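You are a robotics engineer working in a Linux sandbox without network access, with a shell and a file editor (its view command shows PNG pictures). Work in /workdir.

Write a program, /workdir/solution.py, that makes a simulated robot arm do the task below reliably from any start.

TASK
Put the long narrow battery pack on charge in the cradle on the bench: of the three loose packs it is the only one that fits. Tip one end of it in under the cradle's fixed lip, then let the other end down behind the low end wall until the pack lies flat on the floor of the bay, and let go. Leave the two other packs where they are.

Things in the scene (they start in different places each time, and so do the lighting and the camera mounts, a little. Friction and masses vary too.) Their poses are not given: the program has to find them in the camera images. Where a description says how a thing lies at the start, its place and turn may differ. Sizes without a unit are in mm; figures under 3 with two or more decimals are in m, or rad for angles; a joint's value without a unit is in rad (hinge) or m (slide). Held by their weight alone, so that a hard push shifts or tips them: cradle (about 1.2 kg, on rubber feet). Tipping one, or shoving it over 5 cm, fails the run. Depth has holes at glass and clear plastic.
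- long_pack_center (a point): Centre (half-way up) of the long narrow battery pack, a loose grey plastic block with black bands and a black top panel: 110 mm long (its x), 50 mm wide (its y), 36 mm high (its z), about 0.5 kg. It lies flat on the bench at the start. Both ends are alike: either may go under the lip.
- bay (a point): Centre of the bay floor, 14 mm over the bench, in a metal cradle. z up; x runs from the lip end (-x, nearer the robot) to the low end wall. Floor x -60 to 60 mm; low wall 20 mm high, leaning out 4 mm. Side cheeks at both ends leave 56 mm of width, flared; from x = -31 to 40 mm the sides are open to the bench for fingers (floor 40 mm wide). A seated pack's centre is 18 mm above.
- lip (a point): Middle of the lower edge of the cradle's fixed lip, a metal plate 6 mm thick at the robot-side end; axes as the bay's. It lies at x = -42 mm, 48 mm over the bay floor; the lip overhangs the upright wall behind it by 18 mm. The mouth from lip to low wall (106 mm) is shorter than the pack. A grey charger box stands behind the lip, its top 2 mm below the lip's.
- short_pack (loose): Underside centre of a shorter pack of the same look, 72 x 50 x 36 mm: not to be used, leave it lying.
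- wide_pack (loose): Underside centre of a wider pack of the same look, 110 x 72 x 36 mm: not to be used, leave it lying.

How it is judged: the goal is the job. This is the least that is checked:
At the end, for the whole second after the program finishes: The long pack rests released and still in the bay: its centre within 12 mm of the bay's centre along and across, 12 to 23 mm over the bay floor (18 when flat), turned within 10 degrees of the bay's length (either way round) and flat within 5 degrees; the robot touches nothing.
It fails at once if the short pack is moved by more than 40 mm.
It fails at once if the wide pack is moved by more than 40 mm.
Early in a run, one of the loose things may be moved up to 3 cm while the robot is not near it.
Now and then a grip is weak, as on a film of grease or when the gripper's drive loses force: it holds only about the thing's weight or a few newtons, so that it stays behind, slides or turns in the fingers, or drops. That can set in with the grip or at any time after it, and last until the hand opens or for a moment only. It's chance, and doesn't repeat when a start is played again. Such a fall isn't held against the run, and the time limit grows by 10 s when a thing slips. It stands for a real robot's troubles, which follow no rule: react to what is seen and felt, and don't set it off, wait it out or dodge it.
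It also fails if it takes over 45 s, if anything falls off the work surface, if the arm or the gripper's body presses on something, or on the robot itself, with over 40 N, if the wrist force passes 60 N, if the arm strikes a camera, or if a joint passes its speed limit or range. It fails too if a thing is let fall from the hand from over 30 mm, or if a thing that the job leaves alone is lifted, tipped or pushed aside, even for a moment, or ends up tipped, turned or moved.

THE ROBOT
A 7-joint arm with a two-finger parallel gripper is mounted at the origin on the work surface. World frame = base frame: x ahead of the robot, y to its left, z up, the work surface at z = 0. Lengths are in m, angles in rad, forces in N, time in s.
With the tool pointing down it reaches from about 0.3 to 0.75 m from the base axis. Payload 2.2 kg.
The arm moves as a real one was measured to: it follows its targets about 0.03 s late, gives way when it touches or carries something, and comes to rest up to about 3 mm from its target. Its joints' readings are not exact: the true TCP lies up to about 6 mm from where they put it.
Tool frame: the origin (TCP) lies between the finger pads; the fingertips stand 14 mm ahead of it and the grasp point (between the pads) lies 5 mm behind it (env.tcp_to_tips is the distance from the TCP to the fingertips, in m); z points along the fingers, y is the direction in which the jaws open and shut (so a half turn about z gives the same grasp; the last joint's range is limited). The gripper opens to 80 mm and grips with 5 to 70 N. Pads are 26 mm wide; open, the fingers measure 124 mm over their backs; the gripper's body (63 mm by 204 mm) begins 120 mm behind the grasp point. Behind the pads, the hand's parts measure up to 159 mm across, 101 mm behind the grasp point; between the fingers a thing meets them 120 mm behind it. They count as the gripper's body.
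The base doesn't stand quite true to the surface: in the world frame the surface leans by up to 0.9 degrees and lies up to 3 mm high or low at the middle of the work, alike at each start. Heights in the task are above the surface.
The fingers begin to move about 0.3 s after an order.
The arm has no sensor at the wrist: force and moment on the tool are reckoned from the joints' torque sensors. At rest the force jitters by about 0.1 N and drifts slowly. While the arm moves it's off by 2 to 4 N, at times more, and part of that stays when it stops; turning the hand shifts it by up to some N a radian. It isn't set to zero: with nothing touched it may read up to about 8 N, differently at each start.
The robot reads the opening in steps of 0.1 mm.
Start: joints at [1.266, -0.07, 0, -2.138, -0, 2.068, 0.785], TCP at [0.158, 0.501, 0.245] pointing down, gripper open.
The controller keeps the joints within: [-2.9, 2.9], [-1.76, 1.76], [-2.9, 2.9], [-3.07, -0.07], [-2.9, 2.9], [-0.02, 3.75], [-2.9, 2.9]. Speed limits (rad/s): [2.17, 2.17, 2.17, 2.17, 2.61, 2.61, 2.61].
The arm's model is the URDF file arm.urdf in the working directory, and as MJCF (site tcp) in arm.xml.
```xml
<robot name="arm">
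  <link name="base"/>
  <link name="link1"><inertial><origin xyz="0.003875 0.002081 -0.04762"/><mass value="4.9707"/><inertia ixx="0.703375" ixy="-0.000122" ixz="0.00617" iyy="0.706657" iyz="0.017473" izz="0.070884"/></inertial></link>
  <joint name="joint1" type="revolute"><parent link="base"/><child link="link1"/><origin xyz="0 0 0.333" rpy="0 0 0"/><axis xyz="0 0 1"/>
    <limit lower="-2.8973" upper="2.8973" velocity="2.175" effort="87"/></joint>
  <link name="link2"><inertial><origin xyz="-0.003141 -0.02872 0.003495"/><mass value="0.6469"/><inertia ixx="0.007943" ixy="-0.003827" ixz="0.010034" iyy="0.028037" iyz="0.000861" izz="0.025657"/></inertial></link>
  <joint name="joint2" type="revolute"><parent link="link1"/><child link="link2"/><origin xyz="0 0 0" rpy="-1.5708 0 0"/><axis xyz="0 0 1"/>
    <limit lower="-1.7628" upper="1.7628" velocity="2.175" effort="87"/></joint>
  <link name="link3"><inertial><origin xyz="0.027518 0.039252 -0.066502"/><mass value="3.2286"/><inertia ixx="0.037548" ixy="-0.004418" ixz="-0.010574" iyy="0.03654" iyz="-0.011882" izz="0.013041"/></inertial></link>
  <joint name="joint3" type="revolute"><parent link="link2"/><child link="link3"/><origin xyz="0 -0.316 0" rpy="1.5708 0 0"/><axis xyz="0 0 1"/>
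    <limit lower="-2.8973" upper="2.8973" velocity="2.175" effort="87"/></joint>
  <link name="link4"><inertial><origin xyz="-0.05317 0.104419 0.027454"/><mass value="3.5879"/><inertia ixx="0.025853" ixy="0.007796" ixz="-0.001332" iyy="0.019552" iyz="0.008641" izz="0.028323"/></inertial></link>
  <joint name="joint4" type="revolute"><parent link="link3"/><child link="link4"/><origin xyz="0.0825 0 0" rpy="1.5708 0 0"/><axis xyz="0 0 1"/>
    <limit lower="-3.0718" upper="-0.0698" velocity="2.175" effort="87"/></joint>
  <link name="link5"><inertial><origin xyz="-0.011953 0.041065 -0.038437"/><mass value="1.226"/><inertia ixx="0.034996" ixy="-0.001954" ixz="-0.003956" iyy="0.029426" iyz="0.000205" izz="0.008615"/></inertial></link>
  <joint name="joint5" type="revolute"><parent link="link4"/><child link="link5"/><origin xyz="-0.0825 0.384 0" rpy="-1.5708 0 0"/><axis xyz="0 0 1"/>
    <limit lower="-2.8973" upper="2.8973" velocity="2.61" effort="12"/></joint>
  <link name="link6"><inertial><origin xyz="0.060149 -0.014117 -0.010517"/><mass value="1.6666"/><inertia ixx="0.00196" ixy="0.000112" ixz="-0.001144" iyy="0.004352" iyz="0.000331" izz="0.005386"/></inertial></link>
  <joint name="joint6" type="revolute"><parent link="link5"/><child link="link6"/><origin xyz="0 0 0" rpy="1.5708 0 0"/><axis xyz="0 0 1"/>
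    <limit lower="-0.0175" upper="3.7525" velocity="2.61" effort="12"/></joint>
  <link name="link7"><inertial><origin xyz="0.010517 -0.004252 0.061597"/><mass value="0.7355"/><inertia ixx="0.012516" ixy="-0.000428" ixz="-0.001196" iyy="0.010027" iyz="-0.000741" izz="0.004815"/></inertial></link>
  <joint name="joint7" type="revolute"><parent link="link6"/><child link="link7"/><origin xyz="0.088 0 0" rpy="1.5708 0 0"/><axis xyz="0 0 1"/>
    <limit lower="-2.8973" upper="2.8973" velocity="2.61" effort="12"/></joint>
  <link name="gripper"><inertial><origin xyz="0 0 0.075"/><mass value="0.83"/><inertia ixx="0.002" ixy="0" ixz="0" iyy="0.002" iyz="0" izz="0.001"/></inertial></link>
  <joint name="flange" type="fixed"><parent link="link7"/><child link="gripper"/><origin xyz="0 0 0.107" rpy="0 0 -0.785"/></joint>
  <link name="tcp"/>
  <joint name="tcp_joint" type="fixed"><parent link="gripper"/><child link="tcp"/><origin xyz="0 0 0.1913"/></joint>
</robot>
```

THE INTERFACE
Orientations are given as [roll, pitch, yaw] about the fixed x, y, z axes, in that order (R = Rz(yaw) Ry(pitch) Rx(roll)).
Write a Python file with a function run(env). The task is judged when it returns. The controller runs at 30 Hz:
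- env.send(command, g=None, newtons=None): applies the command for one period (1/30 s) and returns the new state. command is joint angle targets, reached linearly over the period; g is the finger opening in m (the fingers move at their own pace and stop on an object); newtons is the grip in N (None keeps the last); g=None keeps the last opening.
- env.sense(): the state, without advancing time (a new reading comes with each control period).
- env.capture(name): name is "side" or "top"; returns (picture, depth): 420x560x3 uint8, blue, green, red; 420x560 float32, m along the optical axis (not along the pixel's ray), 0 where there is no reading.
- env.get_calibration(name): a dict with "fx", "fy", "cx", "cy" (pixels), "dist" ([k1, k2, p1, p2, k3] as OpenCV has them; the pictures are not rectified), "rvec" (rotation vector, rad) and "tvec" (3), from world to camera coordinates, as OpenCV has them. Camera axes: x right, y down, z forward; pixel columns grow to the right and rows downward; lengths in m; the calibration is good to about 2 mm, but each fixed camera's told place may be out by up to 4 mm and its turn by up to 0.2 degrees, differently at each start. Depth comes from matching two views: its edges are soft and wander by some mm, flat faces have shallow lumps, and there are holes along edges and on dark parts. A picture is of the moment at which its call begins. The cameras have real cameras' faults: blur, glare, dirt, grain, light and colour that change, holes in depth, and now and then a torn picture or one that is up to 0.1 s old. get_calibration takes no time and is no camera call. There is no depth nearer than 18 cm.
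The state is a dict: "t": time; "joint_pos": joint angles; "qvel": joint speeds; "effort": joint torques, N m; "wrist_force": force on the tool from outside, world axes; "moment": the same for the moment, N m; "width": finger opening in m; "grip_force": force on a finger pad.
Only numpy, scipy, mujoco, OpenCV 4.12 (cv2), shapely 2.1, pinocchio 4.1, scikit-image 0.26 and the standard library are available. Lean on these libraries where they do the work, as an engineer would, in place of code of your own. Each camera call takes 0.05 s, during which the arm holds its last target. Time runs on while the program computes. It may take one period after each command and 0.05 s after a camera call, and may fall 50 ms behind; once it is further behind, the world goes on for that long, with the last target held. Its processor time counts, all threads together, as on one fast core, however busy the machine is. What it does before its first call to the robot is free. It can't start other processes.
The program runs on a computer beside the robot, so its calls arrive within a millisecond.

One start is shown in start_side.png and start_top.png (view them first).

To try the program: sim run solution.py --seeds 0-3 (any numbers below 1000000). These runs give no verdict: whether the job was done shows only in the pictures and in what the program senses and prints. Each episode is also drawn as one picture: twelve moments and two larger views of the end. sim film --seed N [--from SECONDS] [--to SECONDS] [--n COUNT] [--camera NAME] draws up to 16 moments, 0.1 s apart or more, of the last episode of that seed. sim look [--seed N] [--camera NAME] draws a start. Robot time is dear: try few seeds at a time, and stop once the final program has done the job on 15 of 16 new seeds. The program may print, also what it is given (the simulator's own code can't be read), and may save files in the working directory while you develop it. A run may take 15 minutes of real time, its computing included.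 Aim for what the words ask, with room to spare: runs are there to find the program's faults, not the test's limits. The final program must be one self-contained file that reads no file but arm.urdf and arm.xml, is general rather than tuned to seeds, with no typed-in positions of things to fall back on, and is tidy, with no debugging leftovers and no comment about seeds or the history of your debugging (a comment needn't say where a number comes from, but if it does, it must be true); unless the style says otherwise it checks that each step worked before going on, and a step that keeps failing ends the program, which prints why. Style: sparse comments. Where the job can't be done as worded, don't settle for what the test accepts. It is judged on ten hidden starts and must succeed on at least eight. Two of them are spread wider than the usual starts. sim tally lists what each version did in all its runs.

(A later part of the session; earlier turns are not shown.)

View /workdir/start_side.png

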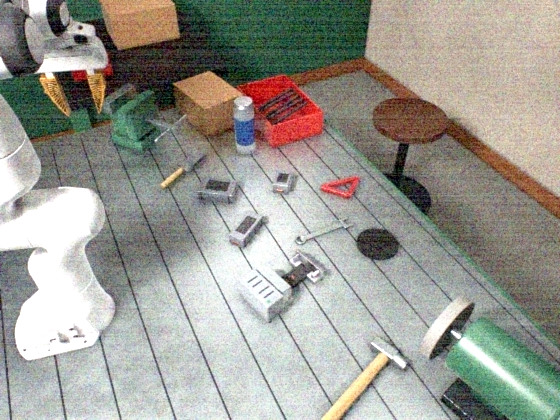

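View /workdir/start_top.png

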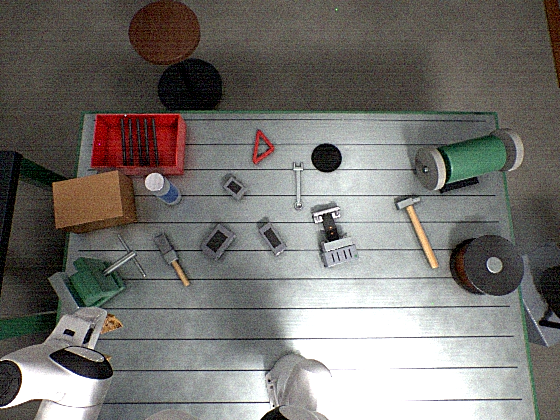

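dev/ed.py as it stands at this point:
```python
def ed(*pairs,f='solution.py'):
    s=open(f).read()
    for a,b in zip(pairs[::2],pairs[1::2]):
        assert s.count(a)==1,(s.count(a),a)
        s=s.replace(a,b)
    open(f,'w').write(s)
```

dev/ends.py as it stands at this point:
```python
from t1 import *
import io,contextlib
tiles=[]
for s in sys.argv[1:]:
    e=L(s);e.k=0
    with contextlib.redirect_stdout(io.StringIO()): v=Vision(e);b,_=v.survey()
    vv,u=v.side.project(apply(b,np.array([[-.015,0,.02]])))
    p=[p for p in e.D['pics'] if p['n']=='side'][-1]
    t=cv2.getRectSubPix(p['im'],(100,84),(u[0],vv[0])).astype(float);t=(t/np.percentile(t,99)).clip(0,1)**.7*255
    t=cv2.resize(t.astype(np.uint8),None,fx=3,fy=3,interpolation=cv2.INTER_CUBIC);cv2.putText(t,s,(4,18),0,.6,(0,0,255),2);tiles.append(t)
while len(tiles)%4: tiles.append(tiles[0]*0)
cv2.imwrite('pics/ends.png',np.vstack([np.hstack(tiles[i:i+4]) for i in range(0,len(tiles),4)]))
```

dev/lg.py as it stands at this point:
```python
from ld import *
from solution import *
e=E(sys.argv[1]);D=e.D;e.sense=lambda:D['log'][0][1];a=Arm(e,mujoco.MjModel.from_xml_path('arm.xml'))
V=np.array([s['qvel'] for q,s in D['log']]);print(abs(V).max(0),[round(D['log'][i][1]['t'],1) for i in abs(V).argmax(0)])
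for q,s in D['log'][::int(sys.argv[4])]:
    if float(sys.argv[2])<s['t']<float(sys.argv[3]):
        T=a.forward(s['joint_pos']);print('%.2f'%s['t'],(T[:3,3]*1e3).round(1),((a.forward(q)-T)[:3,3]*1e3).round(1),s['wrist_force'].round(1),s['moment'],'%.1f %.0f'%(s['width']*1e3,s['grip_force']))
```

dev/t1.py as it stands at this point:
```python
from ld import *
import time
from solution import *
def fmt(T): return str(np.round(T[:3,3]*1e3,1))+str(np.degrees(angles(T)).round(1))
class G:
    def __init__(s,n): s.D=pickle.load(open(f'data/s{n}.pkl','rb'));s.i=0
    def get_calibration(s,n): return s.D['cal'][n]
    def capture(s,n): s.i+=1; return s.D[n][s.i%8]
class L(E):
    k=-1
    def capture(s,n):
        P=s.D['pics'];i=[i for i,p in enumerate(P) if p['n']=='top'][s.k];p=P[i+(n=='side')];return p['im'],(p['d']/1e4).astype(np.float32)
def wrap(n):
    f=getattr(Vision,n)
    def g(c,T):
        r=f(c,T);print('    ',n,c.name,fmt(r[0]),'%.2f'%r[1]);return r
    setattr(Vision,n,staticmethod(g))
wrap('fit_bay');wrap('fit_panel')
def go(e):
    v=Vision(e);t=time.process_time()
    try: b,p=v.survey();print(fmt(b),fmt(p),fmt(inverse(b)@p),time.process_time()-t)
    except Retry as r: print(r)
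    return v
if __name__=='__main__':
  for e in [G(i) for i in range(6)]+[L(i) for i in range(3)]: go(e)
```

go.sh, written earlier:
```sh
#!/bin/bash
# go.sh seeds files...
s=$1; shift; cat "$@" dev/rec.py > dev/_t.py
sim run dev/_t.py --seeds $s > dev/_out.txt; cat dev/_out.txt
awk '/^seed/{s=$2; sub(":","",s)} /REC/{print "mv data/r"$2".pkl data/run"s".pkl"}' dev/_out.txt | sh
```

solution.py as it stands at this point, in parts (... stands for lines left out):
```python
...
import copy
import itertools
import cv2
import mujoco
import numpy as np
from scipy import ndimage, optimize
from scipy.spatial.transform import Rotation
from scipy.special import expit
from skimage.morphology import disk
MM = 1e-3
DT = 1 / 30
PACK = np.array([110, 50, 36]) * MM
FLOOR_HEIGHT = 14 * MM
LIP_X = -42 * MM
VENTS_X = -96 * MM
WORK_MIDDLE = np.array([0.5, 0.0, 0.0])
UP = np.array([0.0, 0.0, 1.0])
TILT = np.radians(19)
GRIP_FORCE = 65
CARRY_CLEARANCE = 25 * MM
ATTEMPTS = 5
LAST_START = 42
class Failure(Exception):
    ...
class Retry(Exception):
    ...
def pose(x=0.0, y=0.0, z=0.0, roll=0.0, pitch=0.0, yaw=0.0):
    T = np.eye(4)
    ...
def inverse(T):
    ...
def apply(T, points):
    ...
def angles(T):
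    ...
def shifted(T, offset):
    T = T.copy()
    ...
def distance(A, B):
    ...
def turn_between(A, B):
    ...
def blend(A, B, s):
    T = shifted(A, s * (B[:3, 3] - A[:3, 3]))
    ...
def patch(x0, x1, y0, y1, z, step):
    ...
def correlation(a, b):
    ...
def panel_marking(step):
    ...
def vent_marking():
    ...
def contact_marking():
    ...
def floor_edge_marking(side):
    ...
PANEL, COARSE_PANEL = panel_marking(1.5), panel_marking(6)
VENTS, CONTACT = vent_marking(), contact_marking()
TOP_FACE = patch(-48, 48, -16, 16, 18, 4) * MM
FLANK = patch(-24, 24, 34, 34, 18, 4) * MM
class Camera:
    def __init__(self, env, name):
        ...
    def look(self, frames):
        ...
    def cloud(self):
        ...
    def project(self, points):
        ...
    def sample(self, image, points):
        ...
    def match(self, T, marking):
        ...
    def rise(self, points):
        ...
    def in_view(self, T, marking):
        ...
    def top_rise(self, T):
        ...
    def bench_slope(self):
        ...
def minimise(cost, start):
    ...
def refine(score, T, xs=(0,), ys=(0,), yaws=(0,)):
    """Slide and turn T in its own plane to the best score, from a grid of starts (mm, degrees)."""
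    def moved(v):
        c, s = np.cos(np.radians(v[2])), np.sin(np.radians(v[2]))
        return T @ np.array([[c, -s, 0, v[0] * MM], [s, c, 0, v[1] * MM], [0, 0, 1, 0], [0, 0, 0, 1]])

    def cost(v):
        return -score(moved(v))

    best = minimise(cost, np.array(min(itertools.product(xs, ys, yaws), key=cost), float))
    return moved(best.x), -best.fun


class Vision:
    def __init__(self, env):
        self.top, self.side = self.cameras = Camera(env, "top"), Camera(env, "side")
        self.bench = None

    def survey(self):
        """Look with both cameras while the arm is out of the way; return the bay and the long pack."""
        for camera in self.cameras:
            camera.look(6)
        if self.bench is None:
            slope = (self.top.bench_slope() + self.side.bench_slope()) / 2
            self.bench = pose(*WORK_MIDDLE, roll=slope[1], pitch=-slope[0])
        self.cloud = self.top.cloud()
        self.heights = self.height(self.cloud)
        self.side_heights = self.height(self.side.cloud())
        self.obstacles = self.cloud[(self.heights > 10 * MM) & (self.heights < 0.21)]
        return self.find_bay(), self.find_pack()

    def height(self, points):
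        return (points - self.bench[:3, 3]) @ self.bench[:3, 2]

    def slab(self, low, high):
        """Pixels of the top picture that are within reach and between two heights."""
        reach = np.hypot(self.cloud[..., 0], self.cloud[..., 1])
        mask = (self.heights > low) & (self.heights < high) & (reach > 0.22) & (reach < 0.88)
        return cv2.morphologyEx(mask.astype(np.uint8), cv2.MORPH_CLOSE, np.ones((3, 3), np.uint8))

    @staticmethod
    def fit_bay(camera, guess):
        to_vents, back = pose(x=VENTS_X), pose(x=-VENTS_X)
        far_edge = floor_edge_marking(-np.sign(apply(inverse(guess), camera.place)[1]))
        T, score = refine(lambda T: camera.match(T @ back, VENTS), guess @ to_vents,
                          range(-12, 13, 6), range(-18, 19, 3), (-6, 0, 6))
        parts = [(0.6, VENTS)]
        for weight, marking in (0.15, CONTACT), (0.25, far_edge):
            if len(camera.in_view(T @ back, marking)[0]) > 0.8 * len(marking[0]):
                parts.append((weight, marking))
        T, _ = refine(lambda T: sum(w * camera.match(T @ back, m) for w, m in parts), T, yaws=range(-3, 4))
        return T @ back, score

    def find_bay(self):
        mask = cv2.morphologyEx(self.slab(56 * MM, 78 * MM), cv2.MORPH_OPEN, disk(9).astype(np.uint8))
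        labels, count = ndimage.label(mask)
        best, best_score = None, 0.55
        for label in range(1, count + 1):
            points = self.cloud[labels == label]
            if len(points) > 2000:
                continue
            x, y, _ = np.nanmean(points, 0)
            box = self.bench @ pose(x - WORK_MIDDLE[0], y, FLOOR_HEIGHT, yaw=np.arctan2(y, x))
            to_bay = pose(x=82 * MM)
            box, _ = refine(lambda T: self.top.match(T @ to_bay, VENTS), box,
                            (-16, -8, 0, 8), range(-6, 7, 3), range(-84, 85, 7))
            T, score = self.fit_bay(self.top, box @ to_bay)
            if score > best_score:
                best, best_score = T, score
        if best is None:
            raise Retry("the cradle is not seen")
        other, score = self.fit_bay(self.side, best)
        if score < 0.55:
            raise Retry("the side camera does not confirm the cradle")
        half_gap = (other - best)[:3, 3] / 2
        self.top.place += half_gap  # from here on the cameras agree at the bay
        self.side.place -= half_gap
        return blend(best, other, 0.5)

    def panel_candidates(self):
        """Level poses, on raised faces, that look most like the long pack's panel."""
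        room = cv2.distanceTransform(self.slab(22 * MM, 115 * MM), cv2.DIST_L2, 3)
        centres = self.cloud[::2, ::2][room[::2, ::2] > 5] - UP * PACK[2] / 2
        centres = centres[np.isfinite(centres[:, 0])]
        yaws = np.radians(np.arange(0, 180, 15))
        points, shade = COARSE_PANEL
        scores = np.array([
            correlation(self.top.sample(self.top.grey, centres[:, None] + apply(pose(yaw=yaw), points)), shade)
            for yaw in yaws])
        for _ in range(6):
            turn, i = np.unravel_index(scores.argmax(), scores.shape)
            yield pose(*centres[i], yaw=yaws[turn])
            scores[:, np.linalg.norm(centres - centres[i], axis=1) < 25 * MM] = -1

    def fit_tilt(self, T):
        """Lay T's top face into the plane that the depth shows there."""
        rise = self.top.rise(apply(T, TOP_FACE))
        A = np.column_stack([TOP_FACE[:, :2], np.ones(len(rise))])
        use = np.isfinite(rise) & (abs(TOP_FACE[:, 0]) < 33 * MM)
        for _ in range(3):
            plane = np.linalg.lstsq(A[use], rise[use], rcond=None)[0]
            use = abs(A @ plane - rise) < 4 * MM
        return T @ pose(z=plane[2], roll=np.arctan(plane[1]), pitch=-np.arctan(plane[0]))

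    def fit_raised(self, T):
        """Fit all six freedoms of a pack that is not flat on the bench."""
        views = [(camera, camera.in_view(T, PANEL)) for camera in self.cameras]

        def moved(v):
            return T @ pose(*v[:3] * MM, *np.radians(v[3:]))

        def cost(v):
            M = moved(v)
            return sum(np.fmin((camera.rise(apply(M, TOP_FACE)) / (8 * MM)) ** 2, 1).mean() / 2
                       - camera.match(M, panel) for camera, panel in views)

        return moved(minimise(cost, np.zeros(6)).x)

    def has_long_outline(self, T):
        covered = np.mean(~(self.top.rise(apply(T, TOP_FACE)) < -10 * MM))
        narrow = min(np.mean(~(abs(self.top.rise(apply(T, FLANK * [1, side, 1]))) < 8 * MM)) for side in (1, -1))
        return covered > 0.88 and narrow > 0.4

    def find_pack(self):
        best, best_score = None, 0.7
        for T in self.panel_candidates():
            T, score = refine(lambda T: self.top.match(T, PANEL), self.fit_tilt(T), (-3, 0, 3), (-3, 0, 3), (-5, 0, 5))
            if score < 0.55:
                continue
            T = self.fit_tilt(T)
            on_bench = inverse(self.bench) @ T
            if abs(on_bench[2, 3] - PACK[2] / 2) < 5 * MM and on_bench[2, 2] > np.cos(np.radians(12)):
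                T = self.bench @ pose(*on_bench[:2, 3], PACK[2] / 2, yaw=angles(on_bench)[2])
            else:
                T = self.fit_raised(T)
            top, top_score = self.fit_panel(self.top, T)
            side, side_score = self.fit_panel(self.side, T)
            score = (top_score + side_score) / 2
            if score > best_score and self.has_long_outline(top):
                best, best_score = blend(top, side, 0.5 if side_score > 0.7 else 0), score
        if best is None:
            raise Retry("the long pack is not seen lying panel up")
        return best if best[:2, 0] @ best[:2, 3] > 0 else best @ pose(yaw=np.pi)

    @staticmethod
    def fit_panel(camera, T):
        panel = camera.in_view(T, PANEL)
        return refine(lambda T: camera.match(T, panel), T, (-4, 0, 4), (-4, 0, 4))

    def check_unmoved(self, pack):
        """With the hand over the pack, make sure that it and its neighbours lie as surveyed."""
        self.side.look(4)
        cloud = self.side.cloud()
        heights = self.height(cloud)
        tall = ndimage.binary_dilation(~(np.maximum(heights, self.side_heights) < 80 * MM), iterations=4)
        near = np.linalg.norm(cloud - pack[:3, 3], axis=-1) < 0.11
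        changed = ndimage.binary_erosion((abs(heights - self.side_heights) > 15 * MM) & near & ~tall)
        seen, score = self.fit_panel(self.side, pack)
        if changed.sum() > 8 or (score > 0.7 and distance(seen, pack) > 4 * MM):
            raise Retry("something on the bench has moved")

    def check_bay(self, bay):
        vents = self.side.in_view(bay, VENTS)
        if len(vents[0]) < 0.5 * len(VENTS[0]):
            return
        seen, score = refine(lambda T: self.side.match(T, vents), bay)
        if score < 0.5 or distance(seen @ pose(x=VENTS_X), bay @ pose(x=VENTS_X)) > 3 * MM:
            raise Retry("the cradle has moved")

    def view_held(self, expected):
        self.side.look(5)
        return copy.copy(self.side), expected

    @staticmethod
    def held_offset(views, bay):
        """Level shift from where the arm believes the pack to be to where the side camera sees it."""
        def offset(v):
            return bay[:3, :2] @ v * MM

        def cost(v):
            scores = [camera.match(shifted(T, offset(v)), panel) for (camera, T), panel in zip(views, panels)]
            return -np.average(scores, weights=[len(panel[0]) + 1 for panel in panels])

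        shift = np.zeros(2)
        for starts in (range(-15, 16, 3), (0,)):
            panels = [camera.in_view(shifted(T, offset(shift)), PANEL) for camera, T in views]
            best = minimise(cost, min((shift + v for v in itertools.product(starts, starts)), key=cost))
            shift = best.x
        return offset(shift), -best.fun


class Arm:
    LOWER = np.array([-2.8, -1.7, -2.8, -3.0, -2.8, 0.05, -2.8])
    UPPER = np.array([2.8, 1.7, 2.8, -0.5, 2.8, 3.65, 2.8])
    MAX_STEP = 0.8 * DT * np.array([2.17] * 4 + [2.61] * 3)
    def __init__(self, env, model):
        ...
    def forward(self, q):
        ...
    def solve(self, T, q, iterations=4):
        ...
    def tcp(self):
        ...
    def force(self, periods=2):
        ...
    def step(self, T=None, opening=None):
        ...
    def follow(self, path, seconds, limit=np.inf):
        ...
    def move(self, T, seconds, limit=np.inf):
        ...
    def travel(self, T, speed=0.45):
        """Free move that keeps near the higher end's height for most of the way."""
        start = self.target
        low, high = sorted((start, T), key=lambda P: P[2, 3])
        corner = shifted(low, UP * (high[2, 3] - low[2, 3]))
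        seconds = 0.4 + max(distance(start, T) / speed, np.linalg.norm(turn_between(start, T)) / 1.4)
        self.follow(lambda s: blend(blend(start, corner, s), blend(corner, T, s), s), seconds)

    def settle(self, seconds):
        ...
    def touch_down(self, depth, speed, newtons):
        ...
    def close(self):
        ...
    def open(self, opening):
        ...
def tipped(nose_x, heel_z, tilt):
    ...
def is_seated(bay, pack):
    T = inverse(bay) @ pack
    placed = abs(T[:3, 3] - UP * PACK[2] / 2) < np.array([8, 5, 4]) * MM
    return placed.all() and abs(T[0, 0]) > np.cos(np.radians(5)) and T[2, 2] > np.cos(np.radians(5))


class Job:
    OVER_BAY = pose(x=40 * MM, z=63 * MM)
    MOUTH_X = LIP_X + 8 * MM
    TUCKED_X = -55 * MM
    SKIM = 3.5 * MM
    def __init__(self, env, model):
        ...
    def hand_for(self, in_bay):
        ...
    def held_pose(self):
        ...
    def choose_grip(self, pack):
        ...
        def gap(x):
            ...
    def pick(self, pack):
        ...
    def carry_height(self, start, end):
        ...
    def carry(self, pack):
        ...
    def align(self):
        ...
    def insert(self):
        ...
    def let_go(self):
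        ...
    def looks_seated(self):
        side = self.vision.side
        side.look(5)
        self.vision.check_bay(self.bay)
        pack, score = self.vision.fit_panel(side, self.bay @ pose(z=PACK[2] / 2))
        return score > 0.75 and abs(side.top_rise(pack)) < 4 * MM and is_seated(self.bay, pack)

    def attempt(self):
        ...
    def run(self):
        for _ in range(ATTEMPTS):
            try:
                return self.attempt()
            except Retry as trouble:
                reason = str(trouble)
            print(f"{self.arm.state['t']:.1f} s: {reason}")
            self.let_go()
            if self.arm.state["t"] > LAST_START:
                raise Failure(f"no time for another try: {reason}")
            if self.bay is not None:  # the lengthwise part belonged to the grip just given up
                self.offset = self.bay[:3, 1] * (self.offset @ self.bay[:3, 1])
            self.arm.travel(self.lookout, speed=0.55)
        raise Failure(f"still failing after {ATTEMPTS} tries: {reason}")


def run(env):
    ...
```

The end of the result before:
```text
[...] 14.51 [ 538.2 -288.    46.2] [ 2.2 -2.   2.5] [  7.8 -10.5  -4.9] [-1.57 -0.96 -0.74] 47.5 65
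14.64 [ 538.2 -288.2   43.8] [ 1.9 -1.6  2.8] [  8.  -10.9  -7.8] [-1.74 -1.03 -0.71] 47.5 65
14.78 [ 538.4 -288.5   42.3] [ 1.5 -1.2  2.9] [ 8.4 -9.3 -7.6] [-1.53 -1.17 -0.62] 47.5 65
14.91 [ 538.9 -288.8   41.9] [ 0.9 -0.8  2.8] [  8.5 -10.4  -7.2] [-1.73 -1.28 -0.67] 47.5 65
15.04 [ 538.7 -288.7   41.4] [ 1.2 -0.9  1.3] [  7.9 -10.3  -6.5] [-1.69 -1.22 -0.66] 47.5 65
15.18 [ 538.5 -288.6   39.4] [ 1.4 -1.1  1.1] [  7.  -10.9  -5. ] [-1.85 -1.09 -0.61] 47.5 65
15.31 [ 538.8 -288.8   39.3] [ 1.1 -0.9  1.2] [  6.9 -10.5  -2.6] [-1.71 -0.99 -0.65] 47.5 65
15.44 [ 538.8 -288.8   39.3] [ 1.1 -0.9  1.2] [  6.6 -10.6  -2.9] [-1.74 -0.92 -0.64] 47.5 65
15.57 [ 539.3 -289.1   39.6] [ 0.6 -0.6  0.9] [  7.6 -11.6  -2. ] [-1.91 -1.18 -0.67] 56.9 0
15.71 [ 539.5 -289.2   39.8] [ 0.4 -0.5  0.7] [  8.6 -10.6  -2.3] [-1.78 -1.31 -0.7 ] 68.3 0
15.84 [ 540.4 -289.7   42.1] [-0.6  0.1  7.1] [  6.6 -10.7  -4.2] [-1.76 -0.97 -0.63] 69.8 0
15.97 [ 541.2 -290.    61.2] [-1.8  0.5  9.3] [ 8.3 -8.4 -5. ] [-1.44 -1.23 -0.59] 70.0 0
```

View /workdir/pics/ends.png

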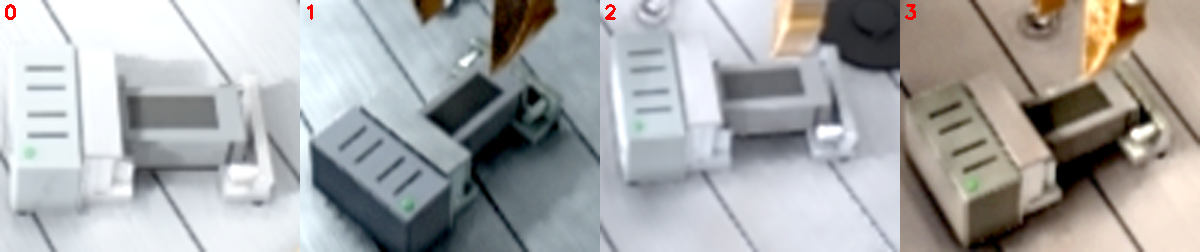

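```bash
cd /workdir; PYTHONPATH=dev python - <<'E'
from ed import ed
ed("""        low, high = sorted((start, T), key=lambda P: P[2, 3])
        corner = shifted(low, UP * (high[2, 3] - low[2, 3]))
        seconds = 0.4 + max(distance(start, T) / speed, np.linalg.norm(turn_between(start, T)) / 1.4)
        self.follow(lambda s: blend(blend(start, corner, s), blend(corner, T, s), s), seconds)
""","""        climb = T[2, 3] - start[2, 3]

        def path(s):
            lowness = 1 - s if climb > 0 else s
            return shifted(blend(start, T, s), UP * abs(climb) * (lowness - lowness ** 3))

        self.follow(path, 0.5 + max(distance(start, T) / speed, np.linalg.norm(turn_between(start, T)) / 1.4))
""","MAX_STEP = 0.8","MAX_STEP = 0.7",
"self.arm.travel(self.lookout, speed=0.55)","self.arm.travel(self.lookout)",
"""        pack, score = self.vision.fit_panel(side, self.bay @ pose(z=PACK[2] / 2))
""","""        clear_of_lip = tuple(part[PANEL[0][:, 0] > -10 * MM] for part in PANEL)
        pack, score = self.vision.fit_panel(side, self.bay @ pose(z=PACK[2] / 2), clear_of_lip)
""","""    def fit_panel(camera, T):
        panel = camera.in_view(T, PANEL)""","""    def fit_panel(camera, T, marking=PANEL):
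        panel = camera.in_view(T, marking)""",
"T[2, 2] > np.cos(np.radians(5))","T[2, 2] > np.cos(np.radians(7))",
"np.array([8, 5, 4])","np.array([7, 5, 3])")
E
dev/go.sh 4-11 solution.py | grep -v -e REC -e drawn; python dev/ends.py 4 5 6 7 8 9 10 11
```

View /workdir/pics/ends.png

```text
seed 4: ran (34.8 s, 0.92 s of it while the program computed)
  peaks (forces smoothed over 0.04 s; joint_speed as a share of its limit): {'wrist_N': 11.15, 'joint_speed': 0.59}
  printed:
      # survey bay [ 662.4 -211.    16.6][  0.1  -0.7 -22.3] pack [561.5  87.   18.5][-0.7 -0.1 70.8] rel [-206.2  237.6    4. ][ 0.   0.  93.1]
      # check_unmoved changed 0 sc 0.93 d 1.4
      # pick t 5.7 open 78 grip [-0.27  0.    5.2 ] F 65 w 47.5
      # align t 13.0 off [-1.57  1.73] sc 0.50 sag 1.7 touched 1 early -3.0 F 65
    13.0 s: the pack is not where it should be in the fingers
      # survey bay [ 662.9 -210.7   16.6][  0.1  -0.7 -22. ] pack [ 686.  -220.6   47.6][ -1.4 -12.6 -21.6] rel [25.5 -0.4 30.7][ -1.5 -11.9   0.4]
      # check_unmoved changed 0 sc 0.85 d 0.6
      # pick t 23.2 open 78 grip [-0.41  0.   11.16] F 65 w 45.1
      # align t 28.6 off [-2.8  -1.26] sc 0.62 sag 3.2 touched 1 early -0.3 F 65
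      # insert t 31.8 [ 0.8 -0.  19.4][-0.2 -0.3 -0.1] F 65
      # looks_seated True sc 0.79 rise 0.4 [ 3.5  2.3 18. ][ 0.   0.  -1.8] cradle shift 0.4
    The long pack is seated in the cradle.
seed 5: ran (24.2 s, 0.67 s of it while the program computed)
  peaks (forces smoothed over 0.04 s; joint_speed as a share of its limit): {'wrist_N': 6.43, 'joint_speed': 0.47}
  printed:
      # survey bay [ 533.3 -237.4   15.1][  0.   -0.8 -13. ] pack [491.4 180.4  17.4][  0.5  -0.6 -48.8] rel [-134.4  397.8    4. ][  0.    0.  -35.9]
      # check_unmoved changed 184 sc 0.96 d 22.5
      # pick t 3.2 open 78 grip [0. 0. 0.] F 0 w 78.0
    3.2 s: something on the bench has moved
      # survey bay [ 533.3 -237.4   15.1][  0.   -0.8 -12.9] pack [510.2 166.6  17.7][  0.5  -0.6 -48.9] rel [-112.8  388.6    4. ][  0.   0. -36.]
      # check_unmoved changed 0 sc 0.96 d 0.9
      # pick t 11.3 open 78 grip [-0.42  0.    4.98] F 65 w 47.5
      # align t 18.1 off [1.61 1.74] sc 0.72 sag -1.5 touched 1 early -0.7 F 65
      # insert t 21.3 [-0.5 -1.1 19.5][-0.1 -0.  -0.1] F 65
      # looks_seated True sc 0.93 rise 0.6 [ 1.6  0.6 18. ][ 0.   0.  -2.1] cradle shift 0.4
    The long pack is seated in the cradle.
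seed 6: ran (19.02 s, 0.32 s of it while the program computed)
  peaks (forces smoothed over 0.04 s; joint_speed as a share of its limit): {'wrist_N': 6.08, 'joint_speed': 0.54}
  printed:
      # survey bay [ 512.3 -223.    15.6][-0.2 -1.  -8.9] pack [430.5 236.1  15.4][  0.5  -0.8 -54. ] rel [-151.7  441.     4. ][  0.    0.  -45.1]
      # check_unmoved changed 0 sc 0.97 d 1.2
      # pick t 5.9 open 78 grip [-0.3   0.    5.03] F 65 w 47.7
      # align t 12.9 off [3.59 2.68] sc 0.93 sag -1.4 touched 1 early -2.2 F 65
      # insert t 16.2 [-0.4 -0.7 19.3][-0.  -0.  -0.1] F 65
      # looks_seated True sc 0.97 rise 1.4 [ 0.9 -0.2 18. ][ 0.  0. -1.] cradle shift 0.9
    The long pack is seated in the cradle.
seed 7: ran (23.42 s, 0.72 s of it while the program computed)
  peaks (forces smoothed over 0.04 s; joint_speed as a share of its limit): {'wrist_N': 7.41, 'joint_speed': 0.51}
  printed:
      # survey bay [473.8 -63.8  13.9][ -0.   -0.9 -15.7] pack [574.1  49.1  18.9][-0.9  0.2 85.4] rel [ 65.9 135.8   4. ][  0.    0.  101.1]
      # check_unmoved changed 45 sc 0.94 d 0.6
      # pick t 3.2 open 78 grip [0. 0. 0.] F 0 w 78.0
    3.2 s: something on the bench has moved
      # survey bay [496.6 -55.9  14.2][ -0.   -0.9 -15.8] pack [574.1  49.1  18.9][-0.9  0.2 85.4] rel [ 45.9 122.2   4. ][  0.    0.  101.2]
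      # check_unmoved changed 0 sc 0.94 d 0.7
      # pick t 11.0 open 78 grip [0.3  0.   5.16] F 65 w 47.5
      # align t 17.3 off [-3.3  -1.07] sc 0.92 sag 2.6 touched 1 early 0.5 F 65
      # insert t 20.5 [ 0.4  0.5 18.6][ 0.  -0.2 -0. ] F 65
      # looks_seated True sc 0.93 rise 0.2 [ 2.4  3.  18. ][0.  0.  0.3] cradle shift 0.8
    The long pack is seated in the cradle.
seed 8: ran (29.64 s, 1.11 s of it while the program computed)
  peaks (forces smoothed over 0.04 s; joint_speed as a share of its limit): {'wrist_N': 6.01, 'joint_speed': 0.63}
  printed:
      # survey bay [ 468.7 -155.9   14.4][-0.4 -0.6 10. ] pack [433.1 294.4  15.8][-0.7  0.1 72.7] rel [ 43.3 449.6   4. ][ 0.   0.  62.7]
      # check_unmoved changed 170 sc 0.18 d 9.3
      # pick t 2.8 open 78 grip [0. 0. 0.] F 0 w 78.0
    2.8 s: something on the bench has moved
      # survey bay [ 468.6 -155.9   14.4][-0.4 -0.6 10. ] pack [449.7 299.   15.9][-0.7  0.1 73. ] rel [ 60.7 451.2   4. ][ 0.   0.  62.9]
      # check_unmoved changed 0 sc 0.96 d 1.1
      # pick t 9.4 open 78 grip [-0.52  0.    4.94] F 65 w 47.5
    9.8 s: the pack slipped out of the fingers
      # survey bay [ 468.6 -155.9   14.4][-0.4 -0.6 10. ] pack [454.  297.7  16. ][-0.7  0.1 73.4] rel [ 64.8 449.1   4. ][ 0.   0.  63.3]
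      # check_unmoved changed 0 sc 0.97 d 1.1
      # pick t 17.0 open 78 grip [-0.48  0.    4.96] F 65 w 46.2
      # align t 23.6 off [ 2.74 -2.85] sc 0.91 sag -1.2 touched 1 early -2.5 F 65
      # insert t 26.7 [-1.1 -0.7 20.8][ 0.  0. -0.] F 65
      # looks_seated True sc 0.95 rise 1.3 [ 1.6  1.5 18. ][ 0.   0.  -1.4] cradle shift 0.5
    The long pack is seated in the cradle.
seed 9: ran (23.0 s, 0.77 s of it while the program computed)
  peaks (forces smoothed over 0.04 s; joint_speed as a share of its limit): {'wrist_N': 8.0, 'joint_speed': 0.49}
  printed:
      # survey bay [ 626.7 -311.3   16.4][-0.2 -0.8  9.6] pack [434.9 123.1  16.9][-0.5 -0.6 29.4] rel [-116.6  460.3    4. ][ 0.   0.  19.8]
      # check_unmoved changed 391 sc 0.21 d 4.5
      # pick t 2.9 open 78 grip [0. 0. 0.] F 0 w 78.0
    2.9 s: something on the bench has moved
      # survey bay [ 626.6 -311.4   16.4][-0.2 -0.8  9.6] pack [421.7 142.6  16.6][-0.5 -0.6 29.3] rel [-126.4  481.7    4. ][ 0.   0.  19.7]
      # check_unmoved changed 0 sc 0.92 d 1.0
      # pick t 10.1 open 78 grip [-0.67  0.    5.19] F 65 w 47.5
      # align t 17.0 off [-1.9   2.15] sc 0.81 sag 1.1 touched 1 early 0.0 F 65
      # insert t 20.1 [-1.   0.7 18.1][ 0.2 -0.   0. ] F 65
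      # looks_seated True sc 0.92 rise 1.7 [ 1.4  1.2 18. ][ 0.   0.  -0.9] cradle shift 0.7
    The long pack is seated in the cradle.
seed 10: ran (36.06 s, 1.04 s of it while the program computed)
  peaks (forces smoothed over 0.04 s; joint_speed as a share of its limit): {'wrist_N': 10.96, 'joint_speed': 0.72}
  printed:
      # survey bay [ 503.4 -276.8   14.3][  0.2  -0.7 -19.2] pack [403.3 215.6  16.6][-0.7 -0.2 71.5] rel [-256.5  432.1    4. ][ 0.   0.  90.8]
      # check_unmoved changed 0 sc 0.97 d 1.1
      # pick t 5.4 open 78 grip [-0.4  0.   5.2] F 65 w 47.5
      # align t 12.2 off [-4.04  2.26] sc 0.89 sag 1.1 touched 1 early 1.5 F 65
      # insert t 14.5 [ 1.2  0.3 33.1][-0.1 -7.2  0. ] F 65
    14.5 s: the pack does not go down behind the low wall
      # survey bay [ 489.6 -266.3   14.1][  0.2  -0.7 -19. ] pack [ 506.2 -278.7   44.4][ -1.6 -13.4 -18.6] rel [20.  -6.2 30.1][ -1.7 -12.7   0.4]
      # check_unmoved changed 0 sc 0.91 d 0.0
      # pick t 24.7 open 78 grip [-0.41  0.   11.16] F 65 w 47.4
      # align t 29.9 off [-4.26 -1.53] sc 0.85 sag 6.5 touched 1 early 3.6 F 65
      # insert t 33.1 [ 0.5 -0.2 20.3][-0.1 -0.2 -0. ] F 65
      # looks_seated True sc 0.95 rise 1.6 [ 1.5  2.7 18. ][ 0.   0.  -0.9] cradle shift 0.3
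    The long pack is seated in the cradle.
seed 11: ran (23.69 s, 0.69 s of it while the program computed)
  peaks (forces smoothed over 0.04 s; joint_speed as a share of its limit): {'wrist_N': 7.29, 'joint_speed': 0.47}
  printed:
      # survey bay [ 574.8 -226.9   15.8][  0.1  -0.7 -24.9] pack [640.6 104.8  19.3][-0.2 -0.7 -4.6] rel [-79.9 328.5   4. ][ 0.   0.  20.3]
      # check_unmoved changed 318 sc 0.87 d 19.3
      # pick t 3.3 open 78 grip [0. 0. 0.] F 0 w 78.0
    3.3 s: something on the bench has moved
      # survey bay [ 574.8 -226.9   15.8][  0.1  -0.7 -24.9] pack [646.   84.   19.5][-0.2 -0.7 -4.8] rel [-66.4 312.    4. ][ 0.   0.  20.1]
      # check_unmoved changed 0 sc 0.88 d 2.1
      # pick t 11.2 open 78 grip [-0.49  0.    4.94] F 65 w 47.5
      # align t 17.7 off [-0.36  1.7 ] sc 0.91 sag 2.2 touched 1 early -0.9 F 65
      # insert t 20.8 [ 0.1  0.1 19.5][-0.2 -0.2 -0.1] F 65
      # looks_seated True sc 0.94 rise 0.4 [ 1.3  2.3 18. ][ 0.   0.  -2.6] cradle shift 0.5
    The long pack is seated in the cradle.
8 run
```

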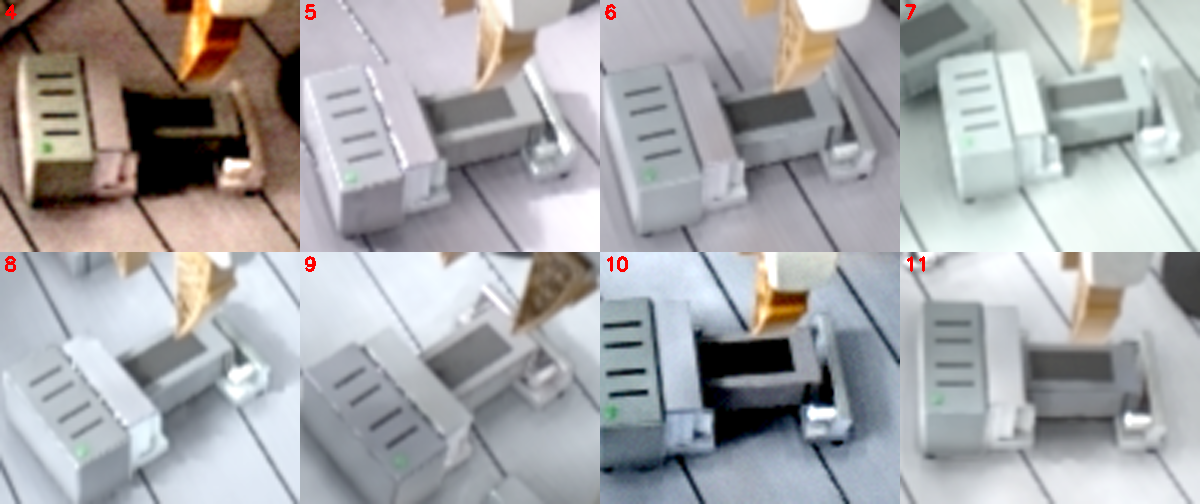

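```bash
cd /workdir; python dev/lg.py 10 10.6 14.6 2
cat > dev/hv.py <<'E'
from t1 import *
import io,contextlib
m=mujoco.MjModel.from_xml_path('arm.xml')
def episodes(s):
    e=L(s);D=e.D;e.sense=lambda:D['log'][0][1];a=Arm(e,m);v=Vision(e);k=0;views=[]
    for p in D['pics']:
        if p['n']=='top':
            e.k=k;k+=1
            with contextlib.redirect_stdout(io.StringIO()): b,pk=v.survey()
            continue
        T=a.forward(p['st']['joint_pos']);raised=v.height(pk[:3,3])>.021
        setp(v.side,p)
        if p['st']['grip_force']>20 and abs((inverse(b)@T)[1,3])<.012 and (inverse(b)@T)[0,3]>.03 and (inverse(b)@T)[2,3]<.082: views.append((copy.copy(v.side),T@inverse(pose(z=.011 if raised else .005,roll=np.pi)),p))
        elif views: yield b,views;views=[]
if __name__=='__main__':
  tiles=[]
  for s in sys.argv[1:]:
    for b,views in episodes(s):
        for c,T,p in views:
            o,sc=Vision.held_offset([(c,T)],b);print(s,'%.1f'%p['st']['t'],b[:3,:2].T@o*1e3,'%.2f'%sc,'n',len(c.in_view(shifted(T,o),PANEL)[0]),'rise %.1f'%(c.top_rise(shifted(T,o))*1e3))
            vv,u=c.project(T[None,:3,3]);T=shifted(T,o)
            t=cv2.getRectSubPix(p['im'],(60,60),(u[0],vv[0])).astype(float);t=(t/np.percentile(t,99)).clip(0,1)**.5*255
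            t=cv2.resize(t.astype(np.uint8),None,fx=5,fy=5,interpolation=cv2.INTER_CUBIC)
            P,S=c.in_view(T,PANEL);y,x=c.project(apply(T,P))
            for xx,yy,ss in zip(x,y,S): t[int((yy-vv[0])*5+150),int((xx-u[0])*5+150)]=(0,0,255) if ss<-.5 else (0,255,0)
            cv2.putText(t,s,(4,18),0,.6,(0,0,255),2);tiles.append(t)
  tiles=tiles[:12]
  while len(tiles)%4: tiles.append(tiles[0]*0)
  cv2.imwrite('pics/hv.png',np.vstack([np.hstack(tiles[i:i+4]) for i in range(0,len(tiles),4)]))
E
python dev/hv.py 4 10 5 7 0 1 2 3 6 8 9 11
```

View /workdir/pics/hv.png

```text
[1.56 1.05 0.07 0.85 0.7  1.16 0.86] [20.6, 21.0, 2.6, 9.9, 28.1, 10.0, 1.9]
10.88 [ 534.5 -287.5   80.7] [ 1.1 -1.2  3.8] [ 4.1  4.9 -2.6] [ 0.07  1.66 -0.55] 47.5 65
10.94 [ 534.4 -287.5   80.6] [ 0.8 -1.2  2.9] [ 4.2  4.9 -1.9] [ 0.02  1.66 -0.55] 47.5 65
11.01 [ 533.7 -287.3   80. ] [ 0.9 -1.4  1.8] [ 4.   5.3 -1.2] [-0.06  1.75 -0.67] 47.5 65
11.07 [ 532.4 -287.1   78.2] [ 1.5 -1.7  1.2] [ 2.9  5.6 -2.8] [ 0.09  1.46 -0.75] 47.5 65
11.14 [ 531.1 -287.2   75.5] [ 1.8 -1.5  1.3] [ 4.9  6.5 -1.4] [-0.06  1.88 -0.73] 47.5 65
11.21 [ 529.9 -287.7   72.1] [ 2.1 -1.1  2. ] [ 4.8  5.3 -3.8] [ 0.13  1.53 -0.53] 47.5 65
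11.28 [ 528.9 -288.1   68.9] [ 2.3 -0.7  2.7] [ 3.4  5.  -2.5] [ 0.03  1.69 -0.64] 47.5 65
11.34 [ 528.  -288.4   66.4] [ 2.4 -0.4  3.1] [ 4.   4.8 -3.1] [ 0.06  1.68 -0.57] 47.5 65
11.41 [ 527.5 -288.5   64.8] [ 2.4 -0.4  3.3] [ 4.3  4.8 -3.4] [ 0.09  1.65 -0.53] 47.5 65
11.47 [ 527.3 -288.4   64.1] [ 2.4 -0.5  3.5] [ 4.4  4.6 -2.6] [ 0.05  1.8  -0.44] 47.5 65
11.54 [ 527.3 -288.2   63.8] [ 2.4 -0.7  2.7] [ 4.7  4.4 -2.3] [ 0.08  1.69 -0.41] 47.5 65
11.61 [ 527.4 -288.1   63.4] [ 2.4 -0.8  2.1] [ 4.9  4.4 -1.9] [ 0.05  1.74 -0.39] 47.5 65
11.68 [ 527.2 -288.    62.4] [ 2.5 -0.8  2.2] [ 4.5  4.7 -1.8] [ 0.03  1.75 -0.51] 47.5 65
11.74 [ 527. -288.   61.] [ 2.8 -0.8  2.6] [ 4.8  4.5 -2.8] [ 0.08  1.69 -0.42] 47.5 65
11.81 [ 526.9 -288.1   59.6] [ 2.9 -0.8  2.9] [ 4.1  5.  -3.1] [ 0.08  1.63 -0.58] 47.5 65
11.88 [ 526.8 -288.    58.6] [ 3.  -0.8  2.9] [ 3.9  4.7 -1.9] [-0.01  1.8  -0.56] 47.5 65
11.94 [ 526.8 -287.9   57.7] [ 3.  -0.9  2.8] [ 3.7  5.1 -2.8] [ 0.06  1.61 -0.66] 47.5 65
12.01 [ 526.7 -287.9   56.9] [ 3.1 -1.   2.6] [ 4.4  5.9 -2.5] [ 0.02  1.65 -0.7 ] 47.5 65
12.07 [ 526.7 -287.8   56. ] [ 3.1 -1.   2.6] [ 4.6  6.  -1. ] [ 0.02  1.66 -0.63] 47.5 65
12.14 [ 527.1 -288.    55.7] [ 2.7 -0.9  1.8] [3.5 6.1 1.5] [ 0.02  1.96 -0.69] 47.5 65
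12.21 [ 527.2 -288.    55.7] [ 2.7 -0.8  0.9] [3.5 5.7 2.3] [ 0.05  1.89 -0.57] 47.5 65
12.28 [ 527.2 -288.1   55.6] [ 2.4 -0.8  1.5] [3.4 5.7 2.2] [ 0.14  1.97 -0.53] 47.5 65
12.34 [ 527.3 -288.1   55.7] [ 1.9 -0.8  3. ] [3.4 5.5 1.6] [ 0.15  2.01 -0.52] 47.5 65
12.41 [ 527.5 -288.2   56.2] [ 1.  -0.7  4.3] [ 4.9  4.2 -0.8] [ 0.01  1.96 -0.37] 47.5 65
12.47 [ 527.7 -288.3   57.2] [ 0.1 -0.6  5. ] [ 4.7  4.9 -2.1] [ 0.    1.81 -0.52] 47.5 65
12.54 [ 527.5 -288.3   58.5] [-0.  -0.6  4.8] [ 4.   5.4 -2.5] [ 0.01  1.66 -0.7 ] 47.5 65
12.61 [ 526.9 -288.2   59.8] [ 0.5 -0.7  3.7] [ 4.4  5.4 -2.6] [ 0.07  1.63 -0.62] 47.5 65
12.68 [ 526.4 -288.2   60.3] [ 0.8 -0.7  3. ] [ 4.5  5.4 -2.1] [ 0.05  1.64 -0.6 ] 47.5 65
12.74 [ 526.  -288.    59.9] [ 1.  -0.9  2.9] [ 4.6  5.3 -2. ] [-0.01  1.76 -0.62] 47.5 65
12.81 [ 525.4 -287.6   59.3] [ 1.7 -1.4  3.2] [ 5.1  4.7 -2.2] [ 0.06  1.89 -0.41] 47.5 65
12.88 [ 525.3 -287.5   59.2] [ 1.9 -1.6  3.4] [ 4.3  4.4 -1.8] [ 0.06  1.89 -0.44] 47.5 65
12.94 [ 525.4 -287.8   59.4] [ 1.2 -1.2  3.2] [ 5.2  4.7 -1.8] [-0.03  1.84 -0.49] 47.5 65
13.01 [ 525.1 -287.7   59.2] [ 0.4 -0.8  3.4] [ 5.   4.5 -1.6] [-0.    1.78 -0.45] 47.5 65
13.07 [ 524.2 -287.5   58.4] [-0.  -0.6  4.1] [ 5.2  5.9 -2.6] [-0.01  1.69 -0.69] 47.5 65
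13.14 [ 522.5 -287.    57.8] [-0.1 -0.5  4.7] [ 4.9  6.3 -1.8] [-0.11  1.88 -0.8 ] 47.5 65
13.21 [ 520.5 -286.4   57.7] [-0.  -0.4  4.7] [ 4.   4.7 -1. ] [-0.06  1.99 -0.54] 47.5 65
13.28 [ 518.3 -285.7   58.1] [ 0.1 -0.3  4.4] [ 4.7  4.6 -2.5] [ 0.08  1.71 -0.45] 47.5 65
13.34 [ 516.1 -285.    58.4] [ 0.2 -0.3  4. ] [ 4.5  4.8 -3.8] [ 0.17  1.42 -0.52] 47.5 65
13.41 [ 513.8 -284.3   58.4] [ 0.4 -0.2  3.9] [ 4.9  5.  -4.1] [ 0.21  1.36 -0.53] 47.5 65
13.47 [ 511.7 -283.8   58.2] [ 0.6 -0.1  4.1] [ 5.8  4.9 -2.7] [ 0.05  1.79 -0.44] 47.5 65
13.54 [ 509.7 -283.3   58.1] [ 0.9 -0.   4.2] [ 5.3  5.7 -1.6] [-0.06  1.95 -0.65] 47.5 65
13.61 [ 508.  -282.8   58. ] [1.1 0.  4.2] [ 4.6  5.2 -2. ] [ 0.    1.88 -0.56] 47.5 65
13.68 [ 506.7 -282.4   58.1] [1.4 0.  4.1] [ 3.8  5.  -2.1] [ 0.03  1.79 -0.56] 47.5 65
13.74 [ 505.8 -282.2   58.2] [ 1.7 -0.1  4.1] [ 4.2  5.  -2.1] [ 0.03  1.82 -0.55] 47.5 65
13.81 [ 505.5 -282.    58.2] [ 2.  -0.2  4. ] [ 4.5  4.7 -1.9] [ 0.03  1.9  -0.47] 47.5 65
13.88 [ 505.5 -281.9   58.2] [ 2.  -0.3  3.7] [ 4.6  4.2 -1.6] [-0.09  1.91 -0.49] 47.5 65
13.94 [ 505.5 -281.    57.9] [ 2.  -1.3  3.6] [ 4.9  4.1 -1.4] [-0.05  1.93 -0.36] 47.5 65
14.01 [ 505.3 -279.5   57.4] [ 2.2 -2.8  3.4] [ 4.9  5.  -2.1] [ 0.08  1.84 -0.34] 47.5 65
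14.07 [ 505.1 -279.1   57.1] [ 2.5 -3.3  2.9] [ 4.1  5.  -2. ] [ 0.08  1.69 -0.42] 47.5 65
14.14 [ 504.9 -279.8   56.7] [ 2.7 -2.7  2.3] [ 4.9  4.9 -2.3] [-0.04  1.56 -0.48] 47.5 65
14.21 [ 504.7 -280.5   55.6] [ 2.9 -1.9  2.3] [ 5.1  5.5 -2.5] [-0.17  1.5  -0.61] 47.5 65
14.28 [ 504.6 -280.7   54. ] [ 3.  -1.8  2.6] [ 2.9  6.  -3.1] [-0.18  1.23 -0.82] 47.5 65
14.34 [ 504.7 -280.4   52.5] [ 2.9 -2.1  2.8] [ 3.4  7.2 -2.5] [-0.33  1.3  -0.98] 47.5 65
14.41 [ 505.1 -280.6   52.5] [ 2.4 -2.1  1.5] [-1.4  7.5  5.3] [ 0.25  1.39 -0.54] 47.5 65
14.47 [ 505.5 -280.7   53.8] [ 1.9 -2.  -1.2] [3.3 5.3 2.2] [-0.23  0.84 -0.47] 47.5 65
14.54 [ 505.7 -280.8   54. ] [ 1.4 -1.9 -2.7] [0.2 6.4 9.1] [ 0.09  1.14 -0.34] 47.5 65
4 9.4 [-22.     4.21] 0.54 n 644 rise -4.2
4 10.6 [-0.85 -1.34] 0.83 n 552 rise -1.1
4 25.6 [-7.67 -0.28] 0.59 n 648 rise -5.7
4 26.8 [-1.39 -1.53] 0.81 n 585 rise -1.1
10 9.3 [-4.51  1.37] 0.94 n 537 rise -1.1
10 10.6 [-2.84  1.51] 0.79 n 390 rise -0.9
10 27.2 [-5.6  -1.97] 0.93 n 566 rise -6.5
10 28.4 [-2.67 -2.23] 0.72 n 416 rise -6.3
5 15.0 [2.5  0.82] 0.87 n 534 rise 1.7
5 16.3 [2.17 4.22] 0.63 n 292 rise 1.5
7 14.4 [-3.25 -1.37] 0.86 n 600 rise -3.1
7 15.7 [-2.02 -0.49] 0.76 n 655 rise -2.3
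0 9.2 [-0.15  0.85] 0.98 n 486 rise -3.3
0 10.4 [ 0.56 -0.12] 0.78 n 469 rise -1.6
1 8.2 [1.09 2.11] 0.79 n 795 rise 0.6
1 9.5 [2.19 0.78] 0.60 n 526 rise 0.8
2 12.8 [-1.84  5.15] 0.95 n 588 rise -2.9
2 14.0 [-0.61  5.51] 0.95 n 469 rise -3.2
3 8.8 [ 0.05 -0.27] 0.86 n 583 rise -0.3
3 10.0 [ 1.79 -1.84] 0.97 n 473 rise 0.1
6 9.8 [3.05 2.32] 0.98 n 574 rise 0.8
6 11.1 [5.19 5.17] 0.63 n 322 rise 2.0
8 20.5 [ 2.39 -3.04] 0.96 n 591 rise 1.1
8 21.7 [ 5.1  -2.27] 0.99 n 371 rise 2.1
9 14.0 [-2.12  1.59] 0.88 n 911 rise -1.8
9 15.2 [1.19 2.04] 0.95 n 628 rise 0.2
11 14.6 [-0.6   0.95] 0.93 n 448 rise -3.2
11 15.9 [0.39 1.61] 0.95 n 393 rise -0.9
```

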